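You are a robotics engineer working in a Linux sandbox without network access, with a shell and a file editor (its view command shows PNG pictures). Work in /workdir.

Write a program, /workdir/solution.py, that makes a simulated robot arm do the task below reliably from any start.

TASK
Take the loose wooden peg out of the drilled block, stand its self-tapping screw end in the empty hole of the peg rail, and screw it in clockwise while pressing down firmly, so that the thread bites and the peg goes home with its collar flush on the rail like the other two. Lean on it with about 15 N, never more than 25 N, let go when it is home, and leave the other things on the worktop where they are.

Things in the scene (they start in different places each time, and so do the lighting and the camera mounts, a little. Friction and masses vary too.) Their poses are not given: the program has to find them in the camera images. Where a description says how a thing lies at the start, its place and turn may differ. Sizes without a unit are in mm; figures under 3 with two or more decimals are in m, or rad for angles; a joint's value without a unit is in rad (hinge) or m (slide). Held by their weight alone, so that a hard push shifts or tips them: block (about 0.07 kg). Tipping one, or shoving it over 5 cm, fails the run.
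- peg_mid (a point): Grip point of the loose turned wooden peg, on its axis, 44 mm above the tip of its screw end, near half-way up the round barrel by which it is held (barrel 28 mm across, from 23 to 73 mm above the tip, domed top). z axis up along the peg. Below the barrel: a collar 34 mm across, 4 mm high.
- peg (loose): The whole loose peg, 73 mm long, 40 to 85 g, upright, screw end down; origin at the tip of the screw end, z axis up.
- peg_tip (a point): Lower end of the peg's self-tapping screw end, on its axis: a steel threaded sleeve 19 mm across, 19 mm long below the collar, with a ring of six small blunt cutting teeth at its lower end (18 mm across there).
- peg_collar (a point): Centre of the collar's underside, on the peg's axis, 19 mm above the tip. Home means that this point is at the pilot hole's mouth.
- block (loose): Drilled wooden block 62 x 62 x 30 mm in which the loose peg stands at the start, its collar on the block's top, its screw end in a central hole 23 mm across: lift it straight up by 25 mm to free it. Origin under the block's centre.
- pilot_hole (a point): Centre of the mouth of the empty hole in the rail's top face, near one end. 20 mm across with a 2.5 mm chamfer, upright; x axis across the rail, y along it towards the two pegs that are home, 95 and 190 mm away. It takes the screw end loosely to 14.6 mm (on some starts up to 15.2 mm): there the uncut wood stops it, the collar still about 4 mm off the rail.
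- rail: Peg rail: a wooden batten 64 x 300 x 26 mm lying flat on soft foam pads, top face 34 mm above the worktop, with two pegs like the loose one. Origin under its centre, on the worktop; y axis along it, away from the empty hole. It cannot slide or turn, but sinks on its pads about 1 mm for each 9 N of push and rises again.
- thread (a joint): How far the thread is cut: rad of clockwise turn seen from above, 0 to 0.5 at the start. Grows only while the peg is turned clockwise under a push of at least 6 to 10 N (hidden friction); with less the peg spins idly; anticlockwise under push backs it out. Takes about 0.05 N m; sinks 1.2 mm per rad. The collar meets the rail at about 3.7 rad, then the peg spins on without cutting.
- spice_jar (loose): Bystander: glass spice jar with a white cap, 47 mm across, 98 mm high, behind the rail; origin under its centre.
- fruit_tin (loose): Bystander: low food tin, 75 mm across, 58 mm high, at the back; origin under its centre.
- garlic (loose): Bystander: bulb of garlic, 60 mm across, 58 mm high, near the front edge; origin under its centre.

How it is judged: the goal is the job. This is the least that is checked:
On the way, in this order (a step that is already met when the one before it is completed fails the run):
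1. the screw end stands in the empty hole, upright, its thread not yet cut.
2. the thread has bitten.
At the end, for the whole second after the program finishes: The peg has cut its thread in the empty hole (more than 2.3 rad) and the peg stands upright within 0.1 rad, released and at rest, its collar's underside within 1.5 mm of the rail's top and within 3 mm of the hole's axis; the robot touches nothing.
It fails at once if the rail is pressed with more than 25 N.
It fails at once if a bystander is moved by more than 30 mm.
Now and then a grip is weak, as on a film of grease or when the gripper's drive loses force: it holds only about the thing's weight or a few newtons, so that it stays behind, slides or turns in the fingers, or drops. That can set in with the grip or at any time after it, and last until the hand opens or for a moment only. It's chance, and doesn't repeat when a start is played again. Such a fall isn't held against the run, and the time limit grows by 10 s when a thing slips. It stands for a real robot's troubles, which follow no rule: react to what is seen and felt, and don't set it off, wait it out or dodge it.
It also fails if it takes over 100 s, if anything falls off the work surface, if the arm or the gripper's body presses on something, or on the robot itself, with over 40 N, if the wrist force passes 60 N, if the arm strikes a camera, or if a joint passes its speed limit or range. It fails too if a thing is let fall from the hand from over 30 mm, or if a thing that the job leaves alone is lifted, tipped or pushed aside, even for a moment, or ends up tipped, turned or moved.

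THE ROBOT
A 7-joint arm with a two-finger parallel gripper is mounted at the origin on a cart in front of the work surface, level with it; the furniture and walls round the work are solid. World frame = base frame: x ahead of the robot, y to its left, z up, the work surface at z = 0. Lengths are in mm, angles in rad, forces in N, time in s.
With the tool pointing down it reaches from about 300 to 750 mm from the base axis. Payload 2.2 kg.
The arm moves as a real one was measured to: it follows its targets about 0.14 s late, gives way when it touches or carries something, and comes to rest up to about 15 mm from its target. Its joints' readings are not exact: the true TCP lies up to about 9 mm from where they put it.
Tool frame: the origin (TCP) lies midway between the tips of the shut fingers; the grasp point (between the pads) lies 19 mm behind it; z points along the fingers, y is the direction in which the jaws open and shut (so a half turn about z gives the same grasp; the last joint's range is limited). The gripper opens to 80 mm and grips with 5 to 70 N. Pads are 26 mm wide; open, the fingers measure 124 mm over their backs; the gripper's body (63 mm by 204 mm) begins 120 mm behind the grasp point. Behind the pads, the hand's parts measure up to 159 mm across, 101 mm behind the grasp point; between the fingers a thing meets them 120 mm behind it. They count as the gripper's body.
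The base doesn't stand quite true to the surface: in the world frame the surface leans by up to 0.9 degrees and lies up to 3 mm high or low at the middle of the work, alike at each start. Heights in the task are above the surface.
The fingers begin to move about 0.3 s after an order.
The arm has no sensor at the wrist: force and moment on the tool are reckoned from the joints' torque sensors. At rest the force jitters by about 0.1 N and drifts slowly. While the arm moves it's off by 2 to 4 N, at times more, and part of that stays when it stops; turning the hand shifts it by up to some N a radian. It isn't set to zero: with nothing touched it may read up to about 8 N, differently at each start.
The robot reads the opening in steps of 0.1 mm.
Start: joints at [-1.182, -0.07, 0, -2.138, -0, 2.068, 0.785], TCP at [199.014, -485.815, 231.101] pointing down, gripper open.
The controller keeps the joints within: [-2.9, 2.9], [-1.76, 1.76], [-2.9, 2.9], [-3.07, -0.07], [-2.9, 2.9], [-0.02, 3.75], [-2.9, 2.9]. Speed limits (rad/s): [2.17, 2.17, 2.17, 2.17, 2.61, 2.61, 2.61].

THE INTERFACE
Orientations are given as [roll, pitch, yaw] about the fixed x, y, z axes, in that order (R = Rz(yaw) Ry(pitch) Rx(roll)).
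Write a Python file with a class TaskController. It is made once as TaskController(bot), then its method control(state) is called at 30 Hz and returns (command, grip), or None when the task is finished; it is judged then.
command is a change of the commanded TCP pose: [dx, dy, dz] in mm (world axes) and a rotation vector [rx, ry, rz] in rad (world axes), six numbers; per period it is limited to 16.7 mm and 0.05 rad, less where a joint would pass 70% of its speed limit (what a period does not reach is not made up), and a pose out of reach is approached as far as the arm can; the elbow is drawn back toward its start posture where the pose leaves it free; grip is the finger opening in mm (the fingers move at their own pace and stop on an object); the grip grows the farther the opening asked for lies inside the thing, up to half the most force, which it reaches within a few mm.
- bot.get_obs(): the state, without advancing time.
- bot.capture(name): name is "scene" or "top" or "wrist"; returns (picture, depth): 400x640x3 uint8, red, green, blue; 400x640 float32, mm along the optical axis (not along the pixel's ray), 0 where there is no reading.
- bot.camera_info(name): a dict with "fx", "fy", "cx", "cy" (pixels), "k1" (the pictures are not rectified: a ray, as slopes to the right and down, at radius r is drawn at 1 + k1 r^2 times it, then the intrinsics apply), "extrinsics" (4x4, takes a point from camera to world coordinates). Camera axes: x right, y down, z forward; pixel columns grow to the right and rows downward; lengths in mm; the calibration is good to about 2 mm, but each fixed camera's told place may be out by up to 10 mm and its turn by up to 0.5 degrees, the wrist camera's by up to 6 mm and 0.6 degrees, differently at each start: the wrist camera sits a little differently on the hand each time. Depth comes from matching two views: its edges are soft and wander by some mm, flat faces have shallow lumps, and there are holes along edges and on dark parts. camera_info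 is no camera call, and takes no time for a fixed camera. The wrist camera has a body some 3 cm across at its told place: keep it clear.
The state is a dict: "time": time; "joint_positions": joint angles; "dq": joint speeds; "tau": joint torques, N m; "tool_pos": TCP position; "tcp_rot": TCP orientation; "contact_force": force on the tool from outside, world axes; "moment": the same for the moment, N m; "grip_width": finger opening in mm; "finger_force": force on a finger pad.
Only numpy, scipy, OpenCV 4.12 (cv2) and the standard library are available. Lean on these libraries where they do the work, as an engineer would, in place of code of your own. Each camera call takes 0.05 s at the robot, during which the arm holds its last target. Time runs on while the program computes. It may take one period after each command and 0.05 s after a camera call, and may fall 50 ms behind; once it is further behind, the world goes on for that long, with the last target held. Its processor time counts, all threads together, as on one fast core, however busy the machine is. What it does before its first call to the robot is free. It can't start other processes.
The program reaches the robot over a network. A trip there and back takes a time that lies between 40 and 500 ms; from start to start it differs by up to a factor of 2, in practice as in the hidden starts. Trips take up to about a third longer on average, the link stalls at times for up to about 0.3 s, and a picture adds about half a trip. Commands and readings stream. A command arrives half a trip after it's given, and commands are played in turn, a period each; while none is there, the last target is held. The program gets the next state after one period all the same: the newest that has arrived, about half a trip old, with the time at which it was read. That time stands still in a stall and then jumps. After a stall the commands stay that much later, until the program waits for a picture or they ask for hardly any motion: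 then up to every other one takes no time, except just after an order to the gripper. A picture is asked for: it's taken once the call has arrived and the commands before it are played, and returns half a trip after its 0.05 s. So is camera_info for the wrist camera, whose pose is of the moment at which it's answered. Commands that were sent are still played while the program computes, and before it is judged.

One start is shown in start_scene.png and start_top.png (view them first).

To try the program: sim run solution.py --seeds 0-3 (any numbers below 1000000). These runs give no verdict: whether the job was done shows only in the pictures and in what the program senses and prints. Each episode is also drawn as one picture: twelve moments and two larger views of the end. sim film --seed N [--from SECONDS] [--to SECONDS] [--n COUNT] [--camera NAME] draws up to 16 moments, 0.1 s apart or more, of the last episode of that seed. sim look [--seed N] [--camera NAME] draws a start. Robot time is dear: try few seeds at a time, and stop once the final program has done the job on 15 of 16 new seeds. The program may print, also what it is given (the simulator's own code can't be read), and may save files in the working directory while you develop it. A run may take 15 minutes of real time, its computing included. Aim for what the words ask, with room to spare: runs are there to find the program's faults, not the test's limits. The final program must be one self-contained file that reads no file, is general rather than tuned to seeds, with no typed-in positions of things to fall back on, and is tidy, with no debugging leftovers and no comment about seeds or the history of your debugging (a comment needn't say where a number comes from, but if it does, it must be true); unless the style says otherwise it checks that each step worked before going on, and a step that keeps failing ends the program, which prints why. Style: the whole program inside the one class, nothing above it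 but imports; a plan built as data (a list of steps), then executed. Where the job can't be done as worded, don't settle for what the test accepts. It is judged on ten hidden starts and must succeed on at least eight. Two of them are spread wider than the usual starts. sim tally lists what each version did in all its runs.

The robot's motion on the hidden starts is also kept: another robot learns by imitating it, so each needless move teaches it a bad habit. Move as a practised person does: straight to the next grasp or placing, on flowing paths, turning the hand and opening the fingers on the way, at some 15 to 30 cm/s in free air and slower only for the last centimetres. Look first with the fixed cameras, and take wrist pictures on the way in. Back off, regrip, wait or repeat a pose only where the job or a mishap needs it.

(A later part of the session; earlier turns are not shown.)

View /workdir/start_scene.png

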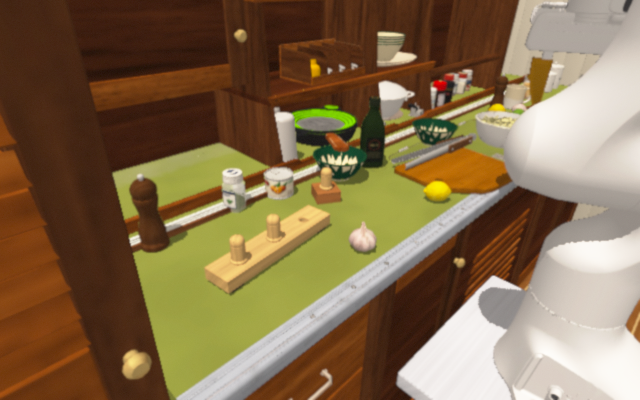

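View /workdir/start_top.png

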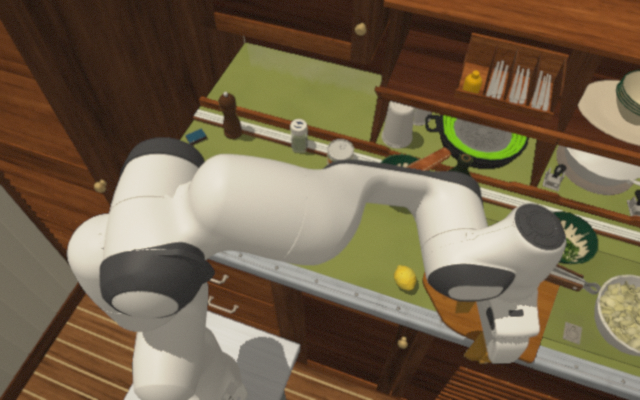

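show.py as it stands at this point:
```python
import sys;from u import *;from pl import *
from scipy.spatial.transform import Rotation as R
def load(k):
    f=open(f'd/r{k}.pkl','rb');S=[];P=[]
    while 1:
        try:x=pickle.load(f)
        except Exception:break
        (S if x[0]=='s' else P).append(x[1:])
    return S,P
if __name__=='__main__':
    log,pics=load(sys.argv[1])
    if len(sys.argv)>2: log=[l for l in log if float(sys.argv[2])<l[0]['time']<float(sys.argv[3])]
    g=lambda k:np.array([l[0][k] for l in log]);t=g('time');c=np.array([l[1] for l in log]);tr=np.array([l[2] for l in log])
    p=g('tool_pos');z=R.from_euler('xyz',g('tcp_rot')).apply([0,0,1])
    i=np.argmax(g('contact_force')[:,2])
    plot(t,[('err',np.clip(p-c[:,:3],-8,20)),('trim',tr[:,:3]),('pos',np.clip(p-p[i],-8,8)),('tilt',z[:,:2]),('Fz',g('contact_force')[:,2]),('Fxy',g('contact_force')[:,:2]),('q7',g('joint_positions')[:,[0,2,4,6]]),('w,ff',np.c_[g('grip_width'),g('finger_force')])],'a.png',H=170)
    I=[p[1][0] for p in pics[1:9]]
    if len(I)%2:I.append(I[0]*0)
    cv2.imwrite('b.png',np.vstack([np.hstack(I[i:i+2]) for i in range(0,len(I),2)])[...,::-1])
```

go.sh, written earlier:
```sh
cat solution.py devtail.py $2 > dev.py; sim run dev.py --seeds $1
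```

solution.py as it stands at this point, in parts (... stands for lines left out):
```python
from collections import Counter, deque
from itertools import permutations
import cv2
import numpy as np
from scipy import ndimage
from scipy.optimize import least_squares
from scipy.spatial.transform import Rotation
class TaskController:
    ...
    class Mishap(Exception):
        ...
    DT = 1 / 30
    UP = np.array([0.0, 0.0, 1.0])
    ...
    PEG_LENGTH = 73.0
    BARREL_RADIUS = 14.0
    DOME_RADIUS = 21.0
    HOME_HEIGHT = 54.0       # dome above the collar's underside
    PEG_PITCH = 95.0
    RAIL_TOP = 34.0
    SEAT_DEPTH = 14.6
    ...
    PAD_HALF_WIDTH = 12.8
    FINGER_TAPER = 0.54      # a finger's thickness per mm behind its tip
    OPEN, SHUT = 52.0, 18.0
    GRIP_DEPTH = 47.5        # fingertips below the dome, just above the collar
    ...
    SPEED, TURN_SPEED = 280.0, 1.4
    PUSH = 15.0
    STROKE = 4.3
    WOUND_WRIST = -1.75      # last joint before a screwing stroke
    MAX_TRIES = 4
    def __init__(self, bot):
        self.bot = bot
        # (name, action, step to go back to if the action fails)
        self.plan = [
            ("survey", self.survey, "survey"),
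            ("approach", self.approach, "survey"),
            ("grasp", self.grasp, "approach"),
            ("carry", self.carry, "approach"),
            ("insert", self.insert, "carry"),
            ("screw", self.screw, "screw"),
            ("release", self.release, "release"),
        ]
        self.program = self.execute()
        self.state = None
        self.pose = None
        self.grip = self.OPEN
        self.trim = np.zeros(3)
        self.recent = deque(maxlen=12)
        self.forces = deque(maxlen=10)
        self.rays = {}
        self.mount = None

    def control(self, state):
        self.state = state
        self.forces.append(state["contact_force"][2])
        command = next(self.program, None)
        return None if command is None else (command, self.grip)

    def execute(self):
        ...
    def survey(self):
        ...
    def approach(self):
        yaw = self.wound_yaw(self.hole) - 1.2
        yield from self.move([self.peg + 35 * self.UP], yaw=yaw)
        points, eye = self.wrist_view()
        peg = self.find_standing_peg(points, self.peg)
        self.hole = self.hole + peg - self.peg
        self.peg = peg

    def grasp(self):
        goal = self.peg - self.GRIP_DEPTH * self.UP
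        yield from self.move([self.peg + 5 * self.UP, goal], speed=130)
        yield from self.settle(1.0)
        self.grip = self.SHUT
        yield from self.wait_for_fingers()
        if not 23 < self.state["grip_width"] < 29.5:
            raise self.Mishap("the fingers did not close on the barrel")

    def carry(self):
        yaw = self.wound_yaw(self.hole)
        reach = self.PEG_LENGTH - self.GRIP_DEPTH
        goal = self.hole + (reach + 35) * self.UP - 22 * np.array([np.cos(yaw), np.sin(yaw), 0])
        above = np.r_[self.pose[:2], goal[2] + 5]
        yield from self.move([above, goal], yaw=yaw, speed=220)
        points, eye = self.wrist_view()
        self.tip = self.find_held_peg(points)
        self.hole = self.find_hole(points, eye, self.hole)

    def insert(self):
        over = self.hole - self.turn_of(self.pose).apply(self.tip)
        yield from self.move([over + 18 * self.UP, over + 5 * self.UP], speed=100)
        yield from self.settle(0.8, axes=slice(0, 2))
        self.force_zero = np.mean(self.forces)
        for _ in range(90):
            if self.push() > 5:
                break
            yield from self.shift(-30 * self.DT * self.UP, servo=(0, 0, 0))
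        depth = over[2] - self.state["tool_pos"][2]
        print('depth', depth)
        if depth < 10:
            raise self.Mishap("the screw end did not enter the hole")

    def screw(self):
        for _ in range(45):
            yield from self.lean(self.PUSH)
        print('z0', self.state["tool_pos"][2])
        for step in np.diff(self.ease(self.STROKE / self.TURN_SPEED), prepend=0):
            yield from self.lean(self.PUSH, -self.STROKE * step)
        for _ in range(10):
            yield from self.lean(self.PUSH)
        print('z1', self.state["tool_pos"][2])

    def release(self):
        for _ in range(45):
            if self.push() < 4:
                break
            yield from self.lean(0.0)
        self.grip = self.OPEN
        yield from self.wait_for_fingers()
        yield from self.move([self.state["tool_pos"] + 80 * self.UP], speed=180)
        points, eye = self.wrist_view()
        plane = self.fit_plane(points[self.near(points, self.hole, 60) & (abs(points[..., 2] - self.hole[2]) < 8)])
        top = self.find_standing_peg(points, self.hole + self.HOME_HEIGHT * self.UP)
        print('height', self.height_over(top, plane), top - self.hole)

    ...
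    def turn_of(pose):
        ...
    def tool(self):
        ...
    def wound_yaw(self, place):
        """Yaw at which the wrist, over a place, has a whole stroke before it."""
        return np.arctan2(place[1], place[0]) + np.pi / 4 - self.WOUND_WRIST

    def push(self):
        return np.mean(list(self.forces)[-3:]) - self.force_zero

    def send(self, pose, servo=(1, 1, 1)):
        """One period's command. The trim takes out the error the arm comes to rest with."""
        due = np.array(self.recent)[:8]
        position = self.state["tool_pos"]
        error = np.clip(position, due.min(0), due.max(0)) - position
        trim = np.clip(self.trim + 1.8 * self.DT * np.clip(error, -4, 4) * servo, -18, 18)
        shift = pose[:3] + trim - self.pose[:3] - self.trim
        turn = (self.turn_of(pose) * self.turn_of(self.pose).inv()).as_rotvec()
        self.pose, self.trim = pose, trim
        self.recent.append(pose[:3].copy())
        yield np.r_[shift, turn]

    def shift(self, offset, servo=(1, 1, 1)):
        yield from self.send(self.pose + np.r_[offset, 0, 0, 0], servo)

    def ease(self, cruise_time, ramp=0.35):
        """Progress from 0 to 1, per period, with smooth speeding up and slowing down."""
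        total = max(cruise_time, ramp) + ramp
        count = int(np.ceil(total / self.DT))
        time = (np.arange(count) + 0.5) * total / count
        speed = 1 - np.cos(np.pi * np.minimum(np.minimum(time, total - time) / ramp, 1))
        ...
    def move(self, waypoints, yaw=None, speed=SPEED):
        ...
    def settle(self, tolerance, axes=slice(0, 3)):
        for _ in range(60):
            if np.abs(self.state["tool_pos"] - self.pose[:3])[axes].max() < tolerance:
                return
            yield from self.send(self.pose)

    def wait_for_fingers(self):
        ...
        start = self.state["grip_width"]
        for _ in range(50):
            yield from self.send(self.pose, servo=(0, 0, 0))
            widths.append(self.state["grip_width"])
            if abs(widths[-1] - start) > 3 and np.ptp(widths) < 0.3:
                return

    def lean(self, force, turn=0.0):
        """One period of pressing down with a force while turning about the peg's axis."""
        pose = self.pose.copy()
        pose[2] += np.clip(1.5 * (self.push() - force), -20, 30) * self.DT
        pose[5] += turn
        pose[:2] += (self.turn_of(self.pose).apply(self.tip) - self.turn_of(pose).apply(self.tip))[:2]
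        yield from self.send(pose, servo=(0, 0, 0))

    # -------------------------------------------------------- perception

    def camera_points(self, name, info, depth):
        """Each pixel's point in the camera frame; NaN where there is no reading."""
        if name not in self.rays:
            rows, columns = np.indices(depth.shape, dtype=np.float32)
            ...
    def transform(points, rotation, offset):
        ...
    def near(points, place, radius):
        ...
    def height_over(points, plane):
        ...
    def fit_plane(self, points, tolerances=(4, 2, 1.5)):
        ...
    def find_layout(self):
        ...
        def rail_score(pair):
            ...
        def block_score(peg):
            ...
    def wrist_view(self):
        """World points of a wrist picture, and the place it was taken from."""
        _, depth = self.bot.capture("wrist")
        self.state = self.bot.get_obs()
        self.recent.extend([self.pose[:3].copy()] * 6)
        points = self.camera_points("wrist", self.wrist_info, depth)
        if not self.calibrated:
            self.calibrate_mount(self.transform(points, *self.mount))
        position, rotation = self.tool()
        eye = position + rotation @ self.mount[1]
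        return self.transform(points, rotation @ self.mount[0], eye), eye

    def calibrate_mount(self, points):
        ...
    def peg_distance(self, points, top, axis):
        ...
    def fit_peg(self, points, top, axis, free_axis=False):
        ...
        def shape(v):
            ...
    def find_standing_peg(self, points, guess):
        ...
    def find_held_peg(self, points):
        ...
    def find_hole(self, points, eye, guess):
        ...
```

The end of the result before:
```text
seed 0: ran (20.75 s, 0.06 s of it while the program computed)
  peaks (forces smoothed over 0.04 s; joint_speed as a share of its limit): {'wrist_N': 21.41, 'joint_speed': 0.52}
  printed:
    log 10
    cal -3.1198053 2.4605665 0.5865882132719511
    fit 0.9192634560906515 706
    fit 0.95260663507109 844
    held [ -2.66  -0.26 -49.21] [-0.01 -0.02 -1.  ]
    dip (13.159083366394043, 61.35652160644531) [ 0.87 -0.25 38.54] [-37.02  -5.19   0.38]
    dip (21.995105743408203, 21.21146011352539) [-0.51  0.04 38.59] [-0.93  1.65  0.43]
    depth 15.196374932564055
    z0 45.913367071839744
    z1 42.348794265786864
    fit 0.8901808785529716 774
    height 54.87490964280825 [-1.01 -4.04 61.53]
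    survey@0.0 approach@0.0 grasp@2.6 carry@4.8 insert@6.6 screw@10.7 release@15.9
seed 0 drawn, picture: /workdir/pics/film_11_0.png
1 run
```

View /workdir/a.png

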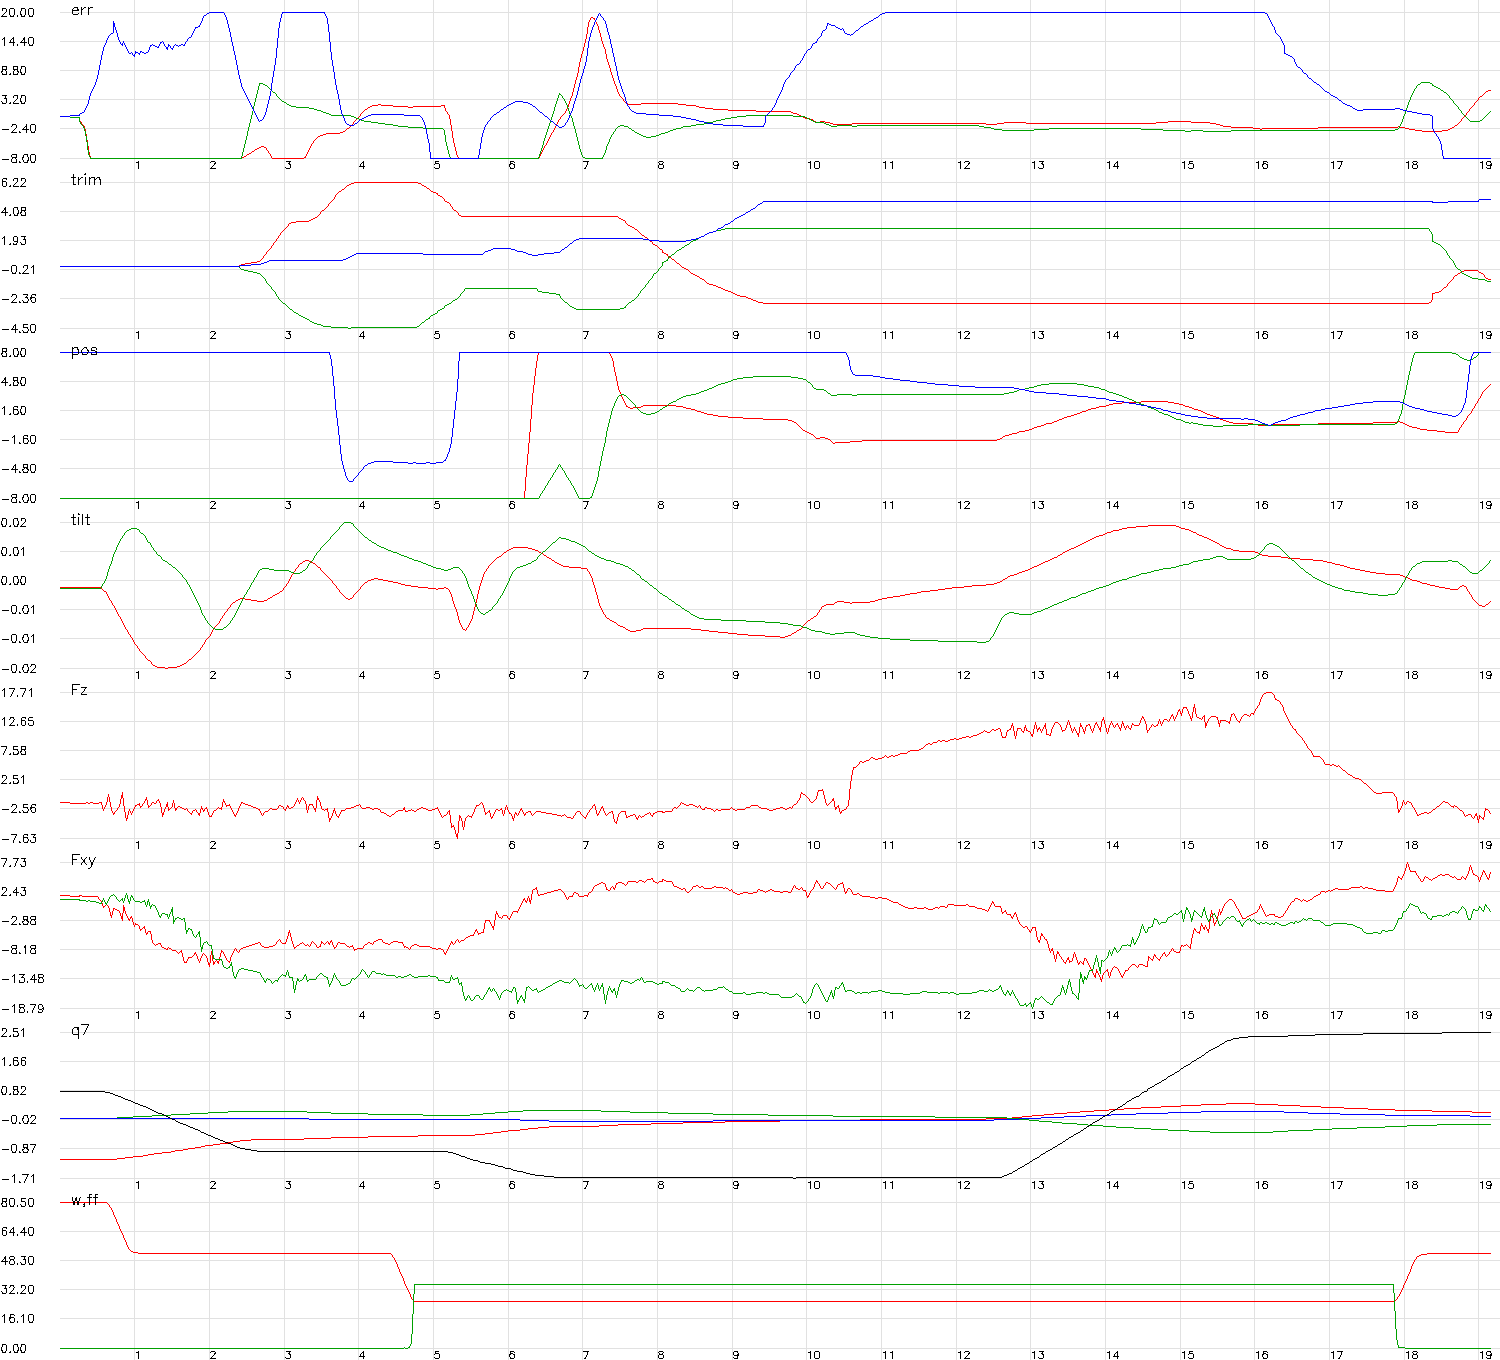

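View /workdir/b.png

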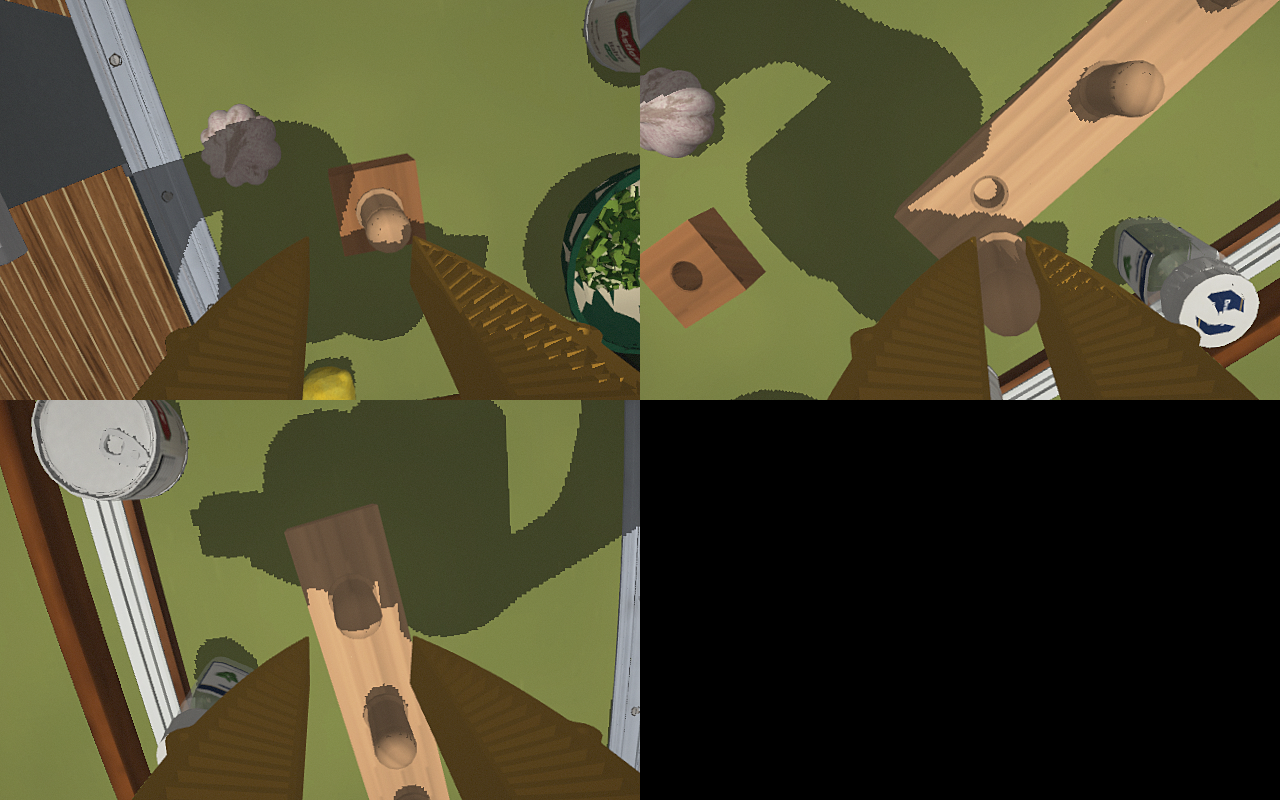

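```bash
cd /workdir; cat > an.py <<'E'
from show import *;from solution import TaskController as T
import io,contextlib
np.set_printoptions(suppress=True,precision=2,linewidth=170)
def fk(q):
    T_=np.eye(4)
    for (a,d,al),t in zip([(0,333,0),(0,0,-1),(0,316,1),(82.5,0,1),(-82.5,384,-1),(0,0,1),(88,0,1)],q):
        al*=np.pi/2;ca,sa,c,s=np.cos(al),np.sin(al),np.cos(t),np.sin(t)
        T_=T_@np.array([[c,-s,0,a],[s*ca,c*ca,-sa,-sa*d],[s*sa,c*sa,ca,ca*d],[0,0,0,1]])
    return T_
S,P=load(sys.argv[1]);t=T(None)
st=S[0][0];F=fk(st['joint_positions']);L=(np.linalg.inv(F)@np.r_[st['tool_pos'],1]);print(L)
for n,(im,d),st,mount,info in P[1:]:
    t.state=st;p,r=t.tool();eye=p+r@mount[1];pts=t.transform(t.camera_points('wrist',info,d),r@mount[0],eye)
    q=st['joint_positions'];v=((fk(q+st['dq']*1e-3)-fk(q))@L)[:3]*1e3
    pl=t.fit_plane(pts[t.near(pts,p,130)&(abs(pts[...,2])<20)])
    prev=[s[0] for s in S if s[0]['time']<st['time']-.01][-1]
    print('t',st['time'],prev['time'],'p',p,prev['tool_pos'],'v',v,st['dq'][6],'table',pl@[*p[:2],1])
    h=t.height_over(pts,pl)
    from scipy import ndimage as ni
    lab,k=ni.label((abs(h-84)<8)&(d>195))
    try: rail=t.fit_plane(pts[(abs(h-34)<2.5)&t.near(pts,p,150)],(8,4,2,1.5))
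    except: continue
    for i in range(1,k+1):
        if (lab==i).sum()>500:
            with contextlib.redirect_stdout(io.StringIO()):
              try: top=t.find_standing_peg(pts,np.median(pts[lab==i],0))
              except: continue
            print('   ',top,t.height_over(top,rail),t.height_over(top,pl))
if len(sys.argv)>2:
  for s in S[::4]:
    if s[0]['time']>float(sys.argv[2]): print(round(s[0]['time'],2),s[0]['tool_pos'],s[0]['tool_pos']-s[1][:3]-s[2],s[0]['contact_force'],s[0]['moment'][2].round(2),s[0]['joint_positions'][[0,2,4,6]])
E
python3 an.py 10 9
```

```text
[ -0.   -0.  312.3   1. ]
t 2.65 2.4333 p [ 453.45 -183.91  117.41] [ 440.34 -200.21  124.37] v [20.67 11.46 -8.9 ] -0.14414307531722528 table 1.201603680928045
    [ 473.38 -189.07   84.81] 49.69315758058123 83.82451307098475
t 6.6083 6.4083 p [573.29   9.05  97.11] [563.38  -8.79  99.85] v [ 19.63  24.03 -12.42] -0.09872312863964618 table 4.731226679097082
t 19.4 19.15 p [557.17  26.11 123.43] [558.31  23.86  90.37] v [-4.43 -1.01 45.61] 0.013576858845271064 table 11.628770928623508
    [554.69  14.75 100.11] 54.789656848996344 88.64236448430343
    [542.04 108.96  99.95] 53.806017792048635 87.72142411366299
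9.09 [554.69  18.97  65.53] [ 3.2  -2.92 -5.46] [  1.91 -16.25  -2.7 ] 0.71 [-0.09  0.12 -0.06 -1.71]
9.23 [554.62  19.14  65.45] [ 3.4  -2.74 -6.  ] [  1.98 -16.25  -2.35] 0.71 [-0.08  0.12 -0.06 -1.71]
9.35 [554.58  19.2   65.38] [ 3.6  -2.65 -6.54] [  2.72 -16.    -2.17] 0.72 [-0.07  0.11 -0.06 -1.71]
9.45 [554.55  19.23  65.32] [ 3.68 -2.6  -4.84] [  2.21 -16.06  -2.43] 0.71 [-0.07  0.11 -0.05 -1.71]
9.62 [554.49  19.24  65.23] [ 3.63 -2.59 -0.93] [  2.46 -16.32  -2.53] 0.72 [-0.07  0.1  -0.05 -1.71]
9.77 [554.42  19.18  64.94] [ 3.56 -2.65  2.78] [  2.17 -16.95  -2.29] 0.74 [-0.06  0.1  -0.05 -1.71]
9.9 [553.7   19.03  63.5 ] [ 2.83 -2.8   5.34] [  2.65 -16.65  -0.95] 0.75 [-0.06  0.1  -0.05 -1.71]
10.02 [553.11  18.71  62.06] [ 2.24 -3.12  7.9 ] [  1.29 -17.67  -0.64] 0.73 [-0.05  0.09 -0.05 -1.71]
10.16 [552.43  17.79  60.19] [ 1.56 -4.04 10.03] [  3.87 -14.76   0.54] 0.7 [-0.05  0.09 -0.05 -1.71]
10.28 [552.42  17.45  59.1 ] [ 1.55 -4.38 12.94] [  4.02 -17.69  -1.91] 0.75 [-0.05  0.08 -0.05 -1.71]
10.43 [552.    17.22  54.24] [ 1.13 -4.62 12.08] [  3.58 -15.21  -2.  ] 0.65 [-0.04  0.08 -0.05 -1.71]
10.56 [552.    17.2   49.05] [ 1.13 -4.63 10.89] [  2.87 -15.53  -2.  ] 0.65 [-0.04  0.07 -0.05 -1.71]
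10.69 [552.14  17.2   47.17] [ 1.27 -4.63 11.85] [  2.08 -15.98   5.05] 0.72 [-0.04  0.07 -0.05 -1.71]
10.82 [552.17  17.21  47.14] [ 1.3  -4.62 13.27] [  1.4  -16.11   5.9 ] 0.69 [-0.03  0.07 -0.05 -1.71]
10.96 [552.17  17.23  46.98] [ 1.3  -4.61 14.43] [  1.27 -15.68   6.11] 0.68 [-0.03  0.06 -0.05 -1.71]
11.08 [552.17  17.22  46.82] [ 1.3  -4.61 15.56] [  0.87 -16.     6.38] 0.68 [-0.03  0.06 -0.05 -1.71]
11.22 [552.17  17.23  46.67] [ 1.3  -4.6  16.63] [  0.25 -16.21   6.81] 0.67 [-0.02  0.06 -0.05 -1.71]
11.37 [552.17  17.23  46.52] [ 1.3  -4.6  17.62] [ -0.77 -16.28   7.33] 0.65 [-0.02  0.06 -0.05 -1.71]
11.49 [552.17  17.25  46.4 ] [ 1.3  -4.58 18.56] [ -0.75 -16.1    7.59] 0.65 [-0.02  0.05 -0.05 -1.71]
11.63 [552.16  17.24  46.26] [ 1.29 -4.59 19.38] [ -0.92 -15.91   8.69] 0.64 [-0.02  0.05 -0.05 -1.71]
11.76 [552.17  17.25  46.17] [ 1.3  -4.58 20.06] [ -0.74 -16.18   9.32] 0.66 [-0.01  0.05 -0.04 -1.71]
11.9 [552.17  17.26  46.06] [ 1.3  -4.57 20.67] [ -0.05 -16.1    9.28] 0.68 [-0.01  0.05 -0.04 -1.71]
12.03 [552.17  17.26  45.99] [ 1.3  -4.57 21.26] [ -0.21 -16.41   9.51] 0.69 [-0.01  0.05 -0.04 -1.71]
12.15 [552.16  17.26  45.91] [ 1.3  -4.57 21.78] [ -0.01 -16.22   9.96] 0.71 [-0.01  0.05 -0.04 -1.71]
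12.29 [552.17  17.27  45.84] [ 1.29 -4.64 22.25] [ -0.69 -15.82  10.3 ] 0.67 [-0.01  0.04 -0.04 -1.71]
12.42 [552.16  17.28  45.78] [ 1.21 -4.92 22.61] [ -1.25 -15.86  10.7 ] 0.64 [-0.01  0.04 -0.04 -1.71]
12.57 [552.36  17.25  45.76] [ 1.24 -5.3  22.93] [ -0.28 -15.18  11.39] 0.7 [-0.    0.04 -0.03 -1.7 ]
12.69 [552.79  17.4   45.8 ] [ 1.45 -5.48 23.39] [ -1.79 -15.7   11.02] 0.71 [ 0.01  0.02 -0.02 -1.61]
12.82 [553.05  17.67  45.68] [ 1.43 -5.5  23.6 ] [ -2.46 -17.31  11.44] 0.78 [ 0.04 -0.   -0.01 -1.47]
12.94 [553.33  17.92  45.46] [ 1.38 -5.47 23.7 ] [ -3.96 -18.5   11.1 ] 0.84 [ 0.06 -0.03  0.   -1.31]
13.09 [553.71  18.21  45.25] [ 1.39 -5.34 23.83] [ -6.26 -17.22  10.78] 0.79 [ 0.1  -0.06  0.02 -1.12]
13.22 [554.02  18.39  45.19] [ 1.32 -5.25 24.05] [ -6.41 -17.62  10.33] 0.83 [ 0.12 -0.08  0.03 -0.95]
13.36 [554.4  18.5  45.1] [ 1.3  -5.16 24.25] [ -8.58 -16.73  12.36] 0.82 [ 0.15 -0.11  0.04 -0.76]
13.5 [554.82  18.49  44.97] [ 1.32 -5.11 24.32] [ -9.62 -14.42  12.71] 0.74 [ 0.17 -0.14  0.06 -0.58]
13.63 [555.18  18.4   44.86] [ 1.31 -5.07 24.44] [-10.85 -17.23   9.99] 0.88 [ 0.19 -0.16  0.07 -0.4 ]
13.74 [555.46  18.24  44.79] [ 1.24 -5.03 24.66] [ -9.98 -13.59  11.97] 0.7 [ 0.21 -0.18  0.08 -0.26]
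13.88 [555.79  17.97  44.65] [ 1.27 -5.05 24.74] [-11.87  -9.3   12.43] 0.63 [ 0.23 -0.2   0.09 -0.07]
14.03 [556.08  17.6   44.47] [ 1.32 -5.11 24.7 ] [-11.75  -9.69  10.58] 0.61 [ 0.25 -0.22  0.11  0.12]
14.16 [556.25  17.23  44.31] [ 1.3  -5.13 24.7 ] [-11.67  -8.72  12.28] 0.58 [ 0.27 -0.24  0.12  0.3 ]
14.3 [556.38  16.77  44.15] [ 1.3  -5.2  24.73] [-11.91  -7.32  11.94] 0.54 [ 0.29 -0.26  0.13  0.49]
14.43 [556.42  16.37  43.99] [ 1.29 -5.21 24.76] [-11.45  -6.33  11.93] 0.48 [ 0.3  -0.27  0.14  0.65]
14.56 [556.44  15.91  43.78] [ 1.33 -5.27 24.62] [-11.24  -4.9   10.74] 0.43 [ 0.32 -0.29  0.15  0.83]
14.69 [556.45  15.45  43.54] [ 1.44 -5.35 24.61] [-9.75 -2.84 11.85] 0.35 [ 0.34 -0.31  0.16  1.01]
14.82 [556.43  15.01  43.27] [ 1.59 -5.42 24.4 ] [-9.42 -3.06 13.01] 0.26 [ 0.35 -0.32  0.17  1.17]
14.97 [556.24  14.53  42.94] [ 1.63 -5.58 23.99] [-8.75 -1.73 14.  ] 0.26 [ 0.37 -0.34  0.18  1.38]
15.09 [555.95  14.21  42.77] [ 1.64 -5.62 23.51] [-7.26 -0.57 14.94] 0.26 [ 0.38 -0.35  0.18  1.54]
15.22 [555.57  14.03  42.6 ] [ 1.59 -5.59 23.09] [-4.93 -1.37 13.39] 0.18 [ 0.39 -0.37  0.19  1.72]
15.34 [555.22  13.88  42.49] [ 1.54 -5.61 22.86] [-3.82 -1.63 11.64] 0.17 [ 0.4  -0.38  0.2   1.88]
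15.5 [554.67  13.79  42.44] [ 1.12 -5.66 22.74] [-2.55 -2.64 13.34] 0.13 [ 0.42 -0.39  0.21  2.09]
15.63 [554.27  13.82  42.41] [ 0.72 -5.63 22.72] [ 0.48 -2.33 12.62] 0.2 [ 0.43 -0.4   0.21  2.25]
15.77 [554.07  13.87  42.36] [ 0.52 -5.58 22.6 ] [-0.78 -3.05 12.71] 0.19 [ 0.43 -0.4   0.21  2.33]
15.88 [554.03  13.88  42.35] [ 0.48 -5.57 22.5 ] [-2.28 -2.92 13.84] 0.2 [ 0.43 -0.4   0.21  2.36]
16.02 [553.95  13.96  42.22] [ 0.4  -5.49 19.13] [-1.53 -3.34 14.84] 0.24 [ 0.43 -0.4   0.21  2.37]
16.16 [553.88  13.9   41.73] [ 0.33 -5.54 14.99] [-2.1  -3.35 17.7 ] 0.22 [ 0.41 -0.39  0.21  2.38]
16.28 [553.95  13.9   41.95] [ 0.4  -5.55 11.27] [-2.15 -3.34 16.36] 0.21 [ 0.4  -0.38  0.2   2.38]
16.4 [553.93  13.89  42.24] [ 0.38 -5.56  7.99] [-1.58 -3.83 14.21] 0.16 [ 0.39 -0.36  0.19  2.39]
16.54 [553.96  13.9   42.65] [ 0.41 -5.55  5.37] [ 1.03 -3.14 11.14] 0.18 [ 0.37 -0.35  0.18  2.4 ]
16.69 [553.99  13.92  42.98] [ 0.44 -5.53  3.21] [ 0.63 -2.84  8.57] 0.15 [ 0.36 -0.33  0.17  2.41]
16.82 [554.01  13.94  43.24] [ 0.47 -5.51  1.48] [ 1.66 -2.84  6.5 ] 0.15 [ 0.34 -0.32  0.16  2.42]
16.95 [554.03  13.96  43.46] [ 0.49 -5.49  0.01] [ 2.26 -3.76  5.16] 0.11 [ 0.33 -0.31  0.15  2.43]
17.1 [554.06  13.96  43.66] [ 0.51 -5.48 -1.27] [ 2.85 -3.37  4.87] 0.13 [ 0.32 -0.29  0.14  2.44]
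17.22 [554.08  13.96  43.81] [ 0.53 -5.49 -2.5 ] [ 2.75 -3.37  3.9 ] 0.12 [ 0.31 -0.28  0.13  2.44]
17.36 [554.1   13.96  44.  ] [ 0.56 -5.49 -3.44] [ 3.03 -4.    2.78] 0.08 [ 0.29 -0.27  0.13  2.45]
17.49 [554.12  13.95  44.15] [ 0.57 -5.5  -3.54] [ 3.02 -5.22  1.65] 0.03 [ 0.28 -0.26  0.12  2.45]
17.62 [554.13  13.94  44.29] [ 0.58 -5.51 -3.41] [ 2.61 -5.08  0.16] 0.01 [ 0.27 -0.25  0.11  2.46]
17.77 [554.13  13.94  44.28] [ 0.59 -5.51 -3.42] [ 2.38 -4.83  0.23] 0.03 [ 0.26 -0.23  0.11  2.46]
17.9 [554.16  14.06  44.3 ] [ 0.61 -5.38 -3.39] [ 3.56 -3.7  -0.58] 0.04 [ 0.25 -0.22  0.1   2.46]
18.02 [553.99  17.48  43.98] [ 0.44 -1.97 -3.72] [ 6.4  -1.34 -1.8 ] 0.07 [ 0.24 -0.21  0.1   2.47]
18.15 [553.6   22.01  43.56] [ 0.05  2.57 -4.14] [ 6.01 -0.4  -2.82] 0.08 [ 0.24 -0.2   0.1   2.47]
18.29 [553.37  23.2   43.26] [-0.18  3.75 -4.43] [ 5.01 -1.64 -3.27] 0.01 [ 0.23 -0.19  0.1   2.48]
18.38 [553.29  22.84  43.11] [-0.75  4.03 -5.66] [ 4.55 -2.21 -2.93] -0.02 [ 0.22 -0.18  0.1   2.48]
18.57 [553.13  21.97  42.81] [ -1.23   3.26 -16.98] [ 5.46 -1.86 -1.44] 0.02 [ 0.21 -0.17  0.09  2.48]
18.68 [553.06  21.7   42.67] [ -1.22   2.25 -39.18] [ 5.12 -1.22 -2.  ] 0.05 [ 0.21 -0.17  0.09  2.48]
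18.82 [554.35  21.07  44.31] [  0.52   0.52 -61.25] [ 4.54 -0.95 -3.94] 0.04 [ 0.2  -0.16  0.08  2.48]
18.97 [556.24  21.44  57.21] [  3.07  -0.2  -65.82] [ 5.29 -1.1  -3.45] 0.05 [ 0.19 -0.16  0.07  2.49]
19.08 [557.83  22.86  77.2 ] [  5.3    0.97 -50.8 ] [ 5.62 -0.08 -2.58] 0.1 [ 0.19 -0.15  0.06  2.5 ]
```

```bash
cd /workdir; python3 - <<'E'
import re
s=open('solution.py').read()
def sub(name,new):
    global s
    m=re.search(r'    def '+name+r'\(.*?(?=\n    (def |@|# ---))',s,re.S); s=s[:m.start()]+new.strip('\n')+'\n'+s[m.end():]
sub('send','''
    def send(self, pose, servo=(1, 1, 1)):
        """One period's command. The trim takes out the error the arm comes to rest with."""
        due = np.array(self.recent)[:8]
        position = self.state["tool_pos"]
        error = np.clip(np.clip(position, due.min(0), due.max(0)) - position, -5, 5)
        travelling = np.ptp(due, axis=0) > 12
        change = np.where(travelling, -2.0 * self.trim, 1.6 * error) * self.DT
        change += 0.5 * (error - self.error)
        trim = np.clip(self.trim + change * servo, -18, 18)
        shift = pose[:3] + trim - self.pose[:3] - self.trim
        turn = (self.turn_of(pose) * self.turn_of(self.pose).inv()).as_rotvec()
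        self.pose, self.trim, self.error = pose, trim, error
        self.recent.append(pose[:3].copy())
        yield np.r_[shift, turn]
''')
s=s.replace("        self.trim = np.zeros(3)\n","        self.trim = np.zeros(3)\n        self.error = np.zeros(3)\n        self.track = deque(maxlen=4)\n")
s=s.replace("        self.forces.append(state","        if not self.track or state['time'] > self.track[-1]['time']:\n            self.track.append(state)\n        self.forces.append(state")
sub('settle','''
    def speed(self):
        first, last = self.track[0], self.track[-1]
        return np.linalg.norm(last["tool_pos"] - first["tool_pos"]) / max(last["time"] - first["time"], self.DT)

    def settle(self, tolerance, servo=(1, 1, 1), speed=15):
        """Hold the pose until the hand has arrived and slowed down."""
        for _ in range(60):
            if self.speed() < speed and np.linalg.norm((self.state["tool_pos"] - self.pose[:3]) * servo) < tolerance:
                return
            yield from self.send(self.pose, servo)
''')
sub('lean','''
    def lean(self, force, turn=0.0):
        """One period of pressing down with a force while turning; sideways the hand yields."""
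        pose = self.pose.copy()
        pose[:2] += 2.0 * self.DT * (self.state["tool_pos"] - self.pose[:3] - self.trim)[:2]
        pose[2] += np.clip(3.0 * (self.push() - force), -30, 45) * self.DT
        pose[5] += turn
        yield from self.send(pose, servo=(0, 0, 0))
''')
s=s.replace("points, eye = self.wrist_view()","points, eye = yield from self.wrist_view()")
s=s.replace('''        _, depth = self.bot.capture("wrist")''','''        yield from self.settle(np.inf, servo=(0, 0, 0), speed=60)
        _, depth = self.bot.capture("wrist")''')
s=s.replace("self.settle(1.0)","self.settle(1.5)")
s=s.replace("self.settle(0.8, axes=slice(0, 2))","self.settle(1.3, servo=(1, 1, 0))")
s=s.replace('''        for _ in range(45):
            yield from self.lean(self.PUSH)
''','''        for _ in range(60):
            if self.push() > self.PUSH - 3:
                break
            yield from self.lean(self.PUSH + 2)
''')
s=s.replace('''        for _ in range(10):
            yield from self.lean(self.PUSH)
''','')
s=s.replace("self.lean(0.0)","self.lean(-6.0)").replace("if self.push() < 4:","if self.push() < 7:")
s=s.replace('''        above = np.r_[self.pose[:2], goal[2] + 5]''','''        above = self.pose[:3] + 85 * self.UP''')
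s=s.replace("        print('height'","        self.peg=top\n        print('height'")
open('solution.py','w').write(s)
E
cat > x1.py <<'E'
_B2=TaskController
class TaskController(_B2):
    def __init__(s,bot):
        super().__init__(bot)
        def rew():
            yield from s.move([s.peg+35*s.UP],yaw=s.pose[5]+2.5)
            p,e=yield from s.wrist_view(); s.peg=s.find_standing_peg(p,s.peg); s.STROKE=2.5
        def z():
            s.force_zero=np.mean(s.forces); yield from ()
        s.plan+=[('r',rew,0),('g',s.grasp,0),('z',z,0),('s',s.screw,0),('r',s.release,0)]
E
sh go.sh 0-0 x1.py; python3 show.py 11; python3 an.py 11
```

View /workdir/a.png

```text
seed 0: ran (12.17 s)
  peaks (forces smoothed over 0.04 s; joint_speed as a share of its limit): {'wrist_N': 9.18, 'joint_speed': 0.37}
  printed:
    log 11
    cal -3.1302347 2.5238495 0.7109105927981529
    fit 0.9239280774550485 723
    fit 0.9481927710843373 830
    held [  2.91   0.07 -48.13] [-0.02  0.   -1.  ]
    dip (14.621515274047852, 64.51697540283203) [ 0.89  0.15 40.11] [-36.42  -4.41  -0.35]
    dip (21.646282196044922, 20.212522506713867) [-0.24 -0.26 40.16] [-0.06  0.75 -0.31]
    depth 5.026239104947656
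    insert: the screw end did not enter the hole
    survey@0.0 approach@0.0 grasp@2.9 carry@6.7 insert@8.8
seed 0 drawn, picture: /workdir/pics/film_12_0.png
1 run
[ -0.   -0.  312.3   1. ]
t 2.875 2.6583 p [ 454.68 -185.86  117.59] [ 453.65 -183.73  117.33] v [ -1.39 -13.58   2.38] -0.037342588064519476 table 3.626713895669941
    [ 469.62 -194.83   87.09] 49.63937970253135 83.60419127927561
t 8.775 8.575 p [567.64   2.13  98.2 ] [566.68   5.27  98.35] v [  2.41 -16.62   1.47] -0.03513726370804053 table 6.3040070824303065
```

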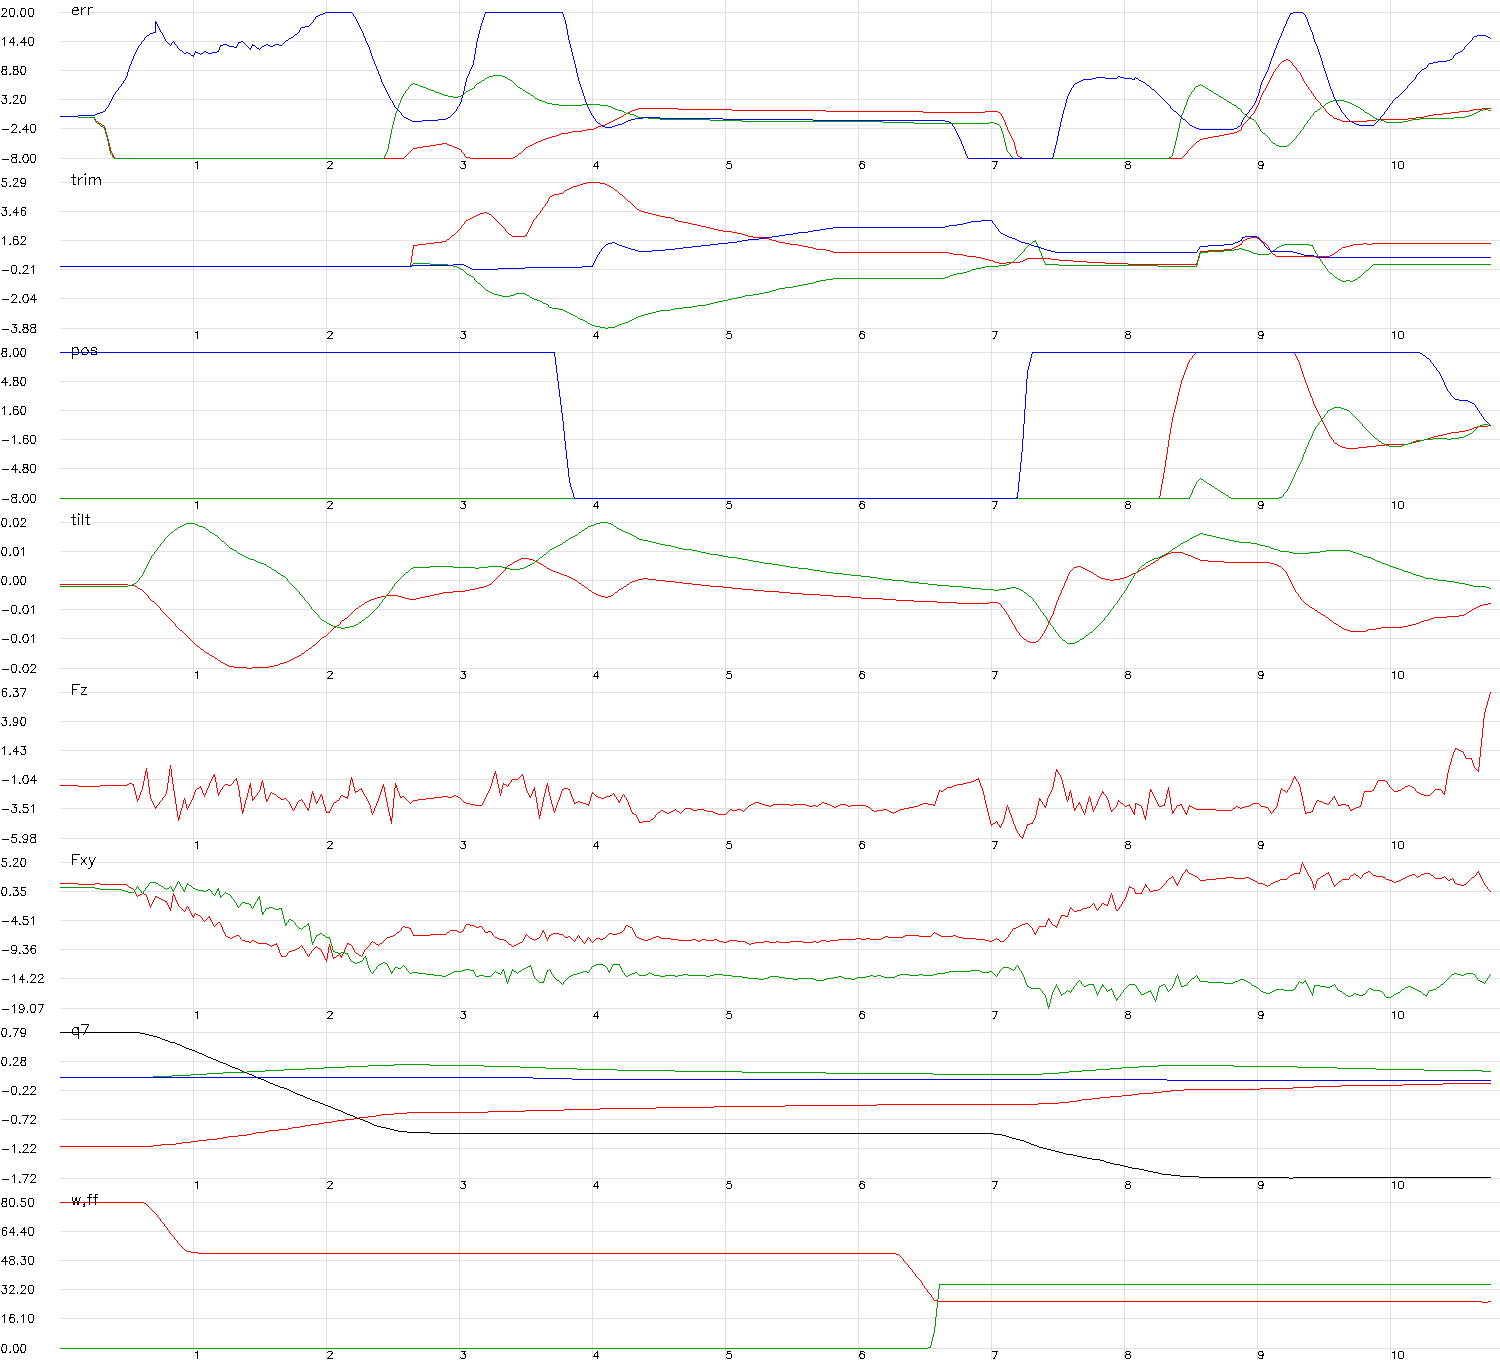

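```bash
cd /workdir; cat > an2.py <<'E'
from show import *;from solution import TaskController as T
import io,contextlib
np.set_printoptions(suppress=True,precision=2,linewidth=170)
for k in sys.argv[1:]:
  S,P=load(k);t=T(None)
  n,(im,d),st,mount,info=P[2];prev=[s[0] for s in S if s[0]['time']<st['time']-.06][-1]
  for lag in (0,.05,.09,.13):
    u=lag/(st['time']-prev['time']);r0=R.from_euler('xyz',st['tcp_rot']);r1=R.from_euler('xyz',prev['tcp_rot'])
    t.state=dict(tool_pos=st['tool_pos']*(1-u)+u*prev['tool_pos'],tcp_rot=(R.from_rotvec(u*(r1*r0.inv()).as_rotvec())*r0).as_euler('xyz'))
    p,r=t.tool();eye=p+r@mount[1];pts=t.transform(t.camera_points('wrist',info,d),r@mount[0],eye)
    with contextlib.redirect_stdout(io.StringIO()):
        tip=t.find_held_peg(pts);h=t.find_hole(pts,eye,p+r@[22,0,60])
    print(lag,h)
  for s in S[::3]:
    s=s[0];q=s['tool_pos']+R.from_euler('xyz',s['tcp_rot']).apply(tip)
    if s['time']>st['time'] and -16<q[2]-h[2]<4 and s['contact_force'][2]<7: print('  ',round(s['time'],2),q,s['contact_force'])
E
python3 an2.py 10 11 | awk 'NR<6||NR>22'
```

```text
0 [555.68  18.74  38.61]
0.05 [553.42  14.56  39.28]
0.09 [551.6   11.21  39.81]
0.13 [549.8    7.86  40.35]
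   7.69 [557.65  15.9   44.33] [  4.1  -14.01  -3.63]
   9.45 [556.38  18.73  41.52] [  2.21 -16.06  -2.43]
   9.59 [556.34  18.73  41.45] [  2.37 -16.27  -2.51]
   9.68 [556.32  18.71  41.41] [  2.35 -16.84  -2.5 ]
   9.79 [556.21  18.63  40.96] [  2.39 -16.97  -2.46]
   9.9 [555.57  18.5   39.71] [  2.65 -16.65  -0.95]
   9.98 [555.14  18.32  38.63] [  2.57 -17.97  -0.31]
   10.09 [554.71  17.5   37.46] [  2.85 -15.08  -1.25]
   10.2 [554.5   17.26  36.02] [  2.95 -15.82   0.55]
   10.28 [554.44  16.87  35.32] [  4.02 -17.69  -1.91]
   10.39 [554.01  16.61  31.73] [  2.82 -15.06  -2.77]
   10.47 [554.06  16.64  28.51] [  4.03 -14.16  -2.9 ]
   18.89 [554.59  23.16  24.96] [ 7.01 -2.64 -3.6 ]
   18.99 [555.93  23.82  37.14] [ 4.98 -0.85 -4.96]
0 [552.8   12.08  40.15]
0.05 [552.57  12.92  40.21]
0.09 [552.42  13.58  40.22]
0.13 [552.25  14.24  40.25]
   9.73 [551.5  14.4  43.8] [  3.23 -16.72  -3.49]
   9.84 [551.73  12.6   43.49] [  3.54 -15.89  -2.09]
   9.94 [551.9   11.34  43.42] [  2.77 -16.5   -1.1 ]
   10.03 [551.96  10.97  43.36] [  1.71 -16.79  -2.02]
   10.14 [552.07  11.32  43.3 ] [  2.94 -15.46  -1.52]
   10.23 [552.41  11.64  43.03] [  3.06 -16.43  -2.27]
   10.34 [552.88  11.78  41.46] [  2.49 -16.05  -1.89]
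   10.44 [553.21  11.72  38.82] [  2.05 -14.18  -0.29]
   10.54 [553.43  11.93  37.81] [  1.23 -13.68   1.3 ]
   10.63 [553.91  12.59  37.39] [  2.72 -13.58   0.02]
   10.75 [554.23  13.22  35.15] [  0.26 -13.53   6.37]
```

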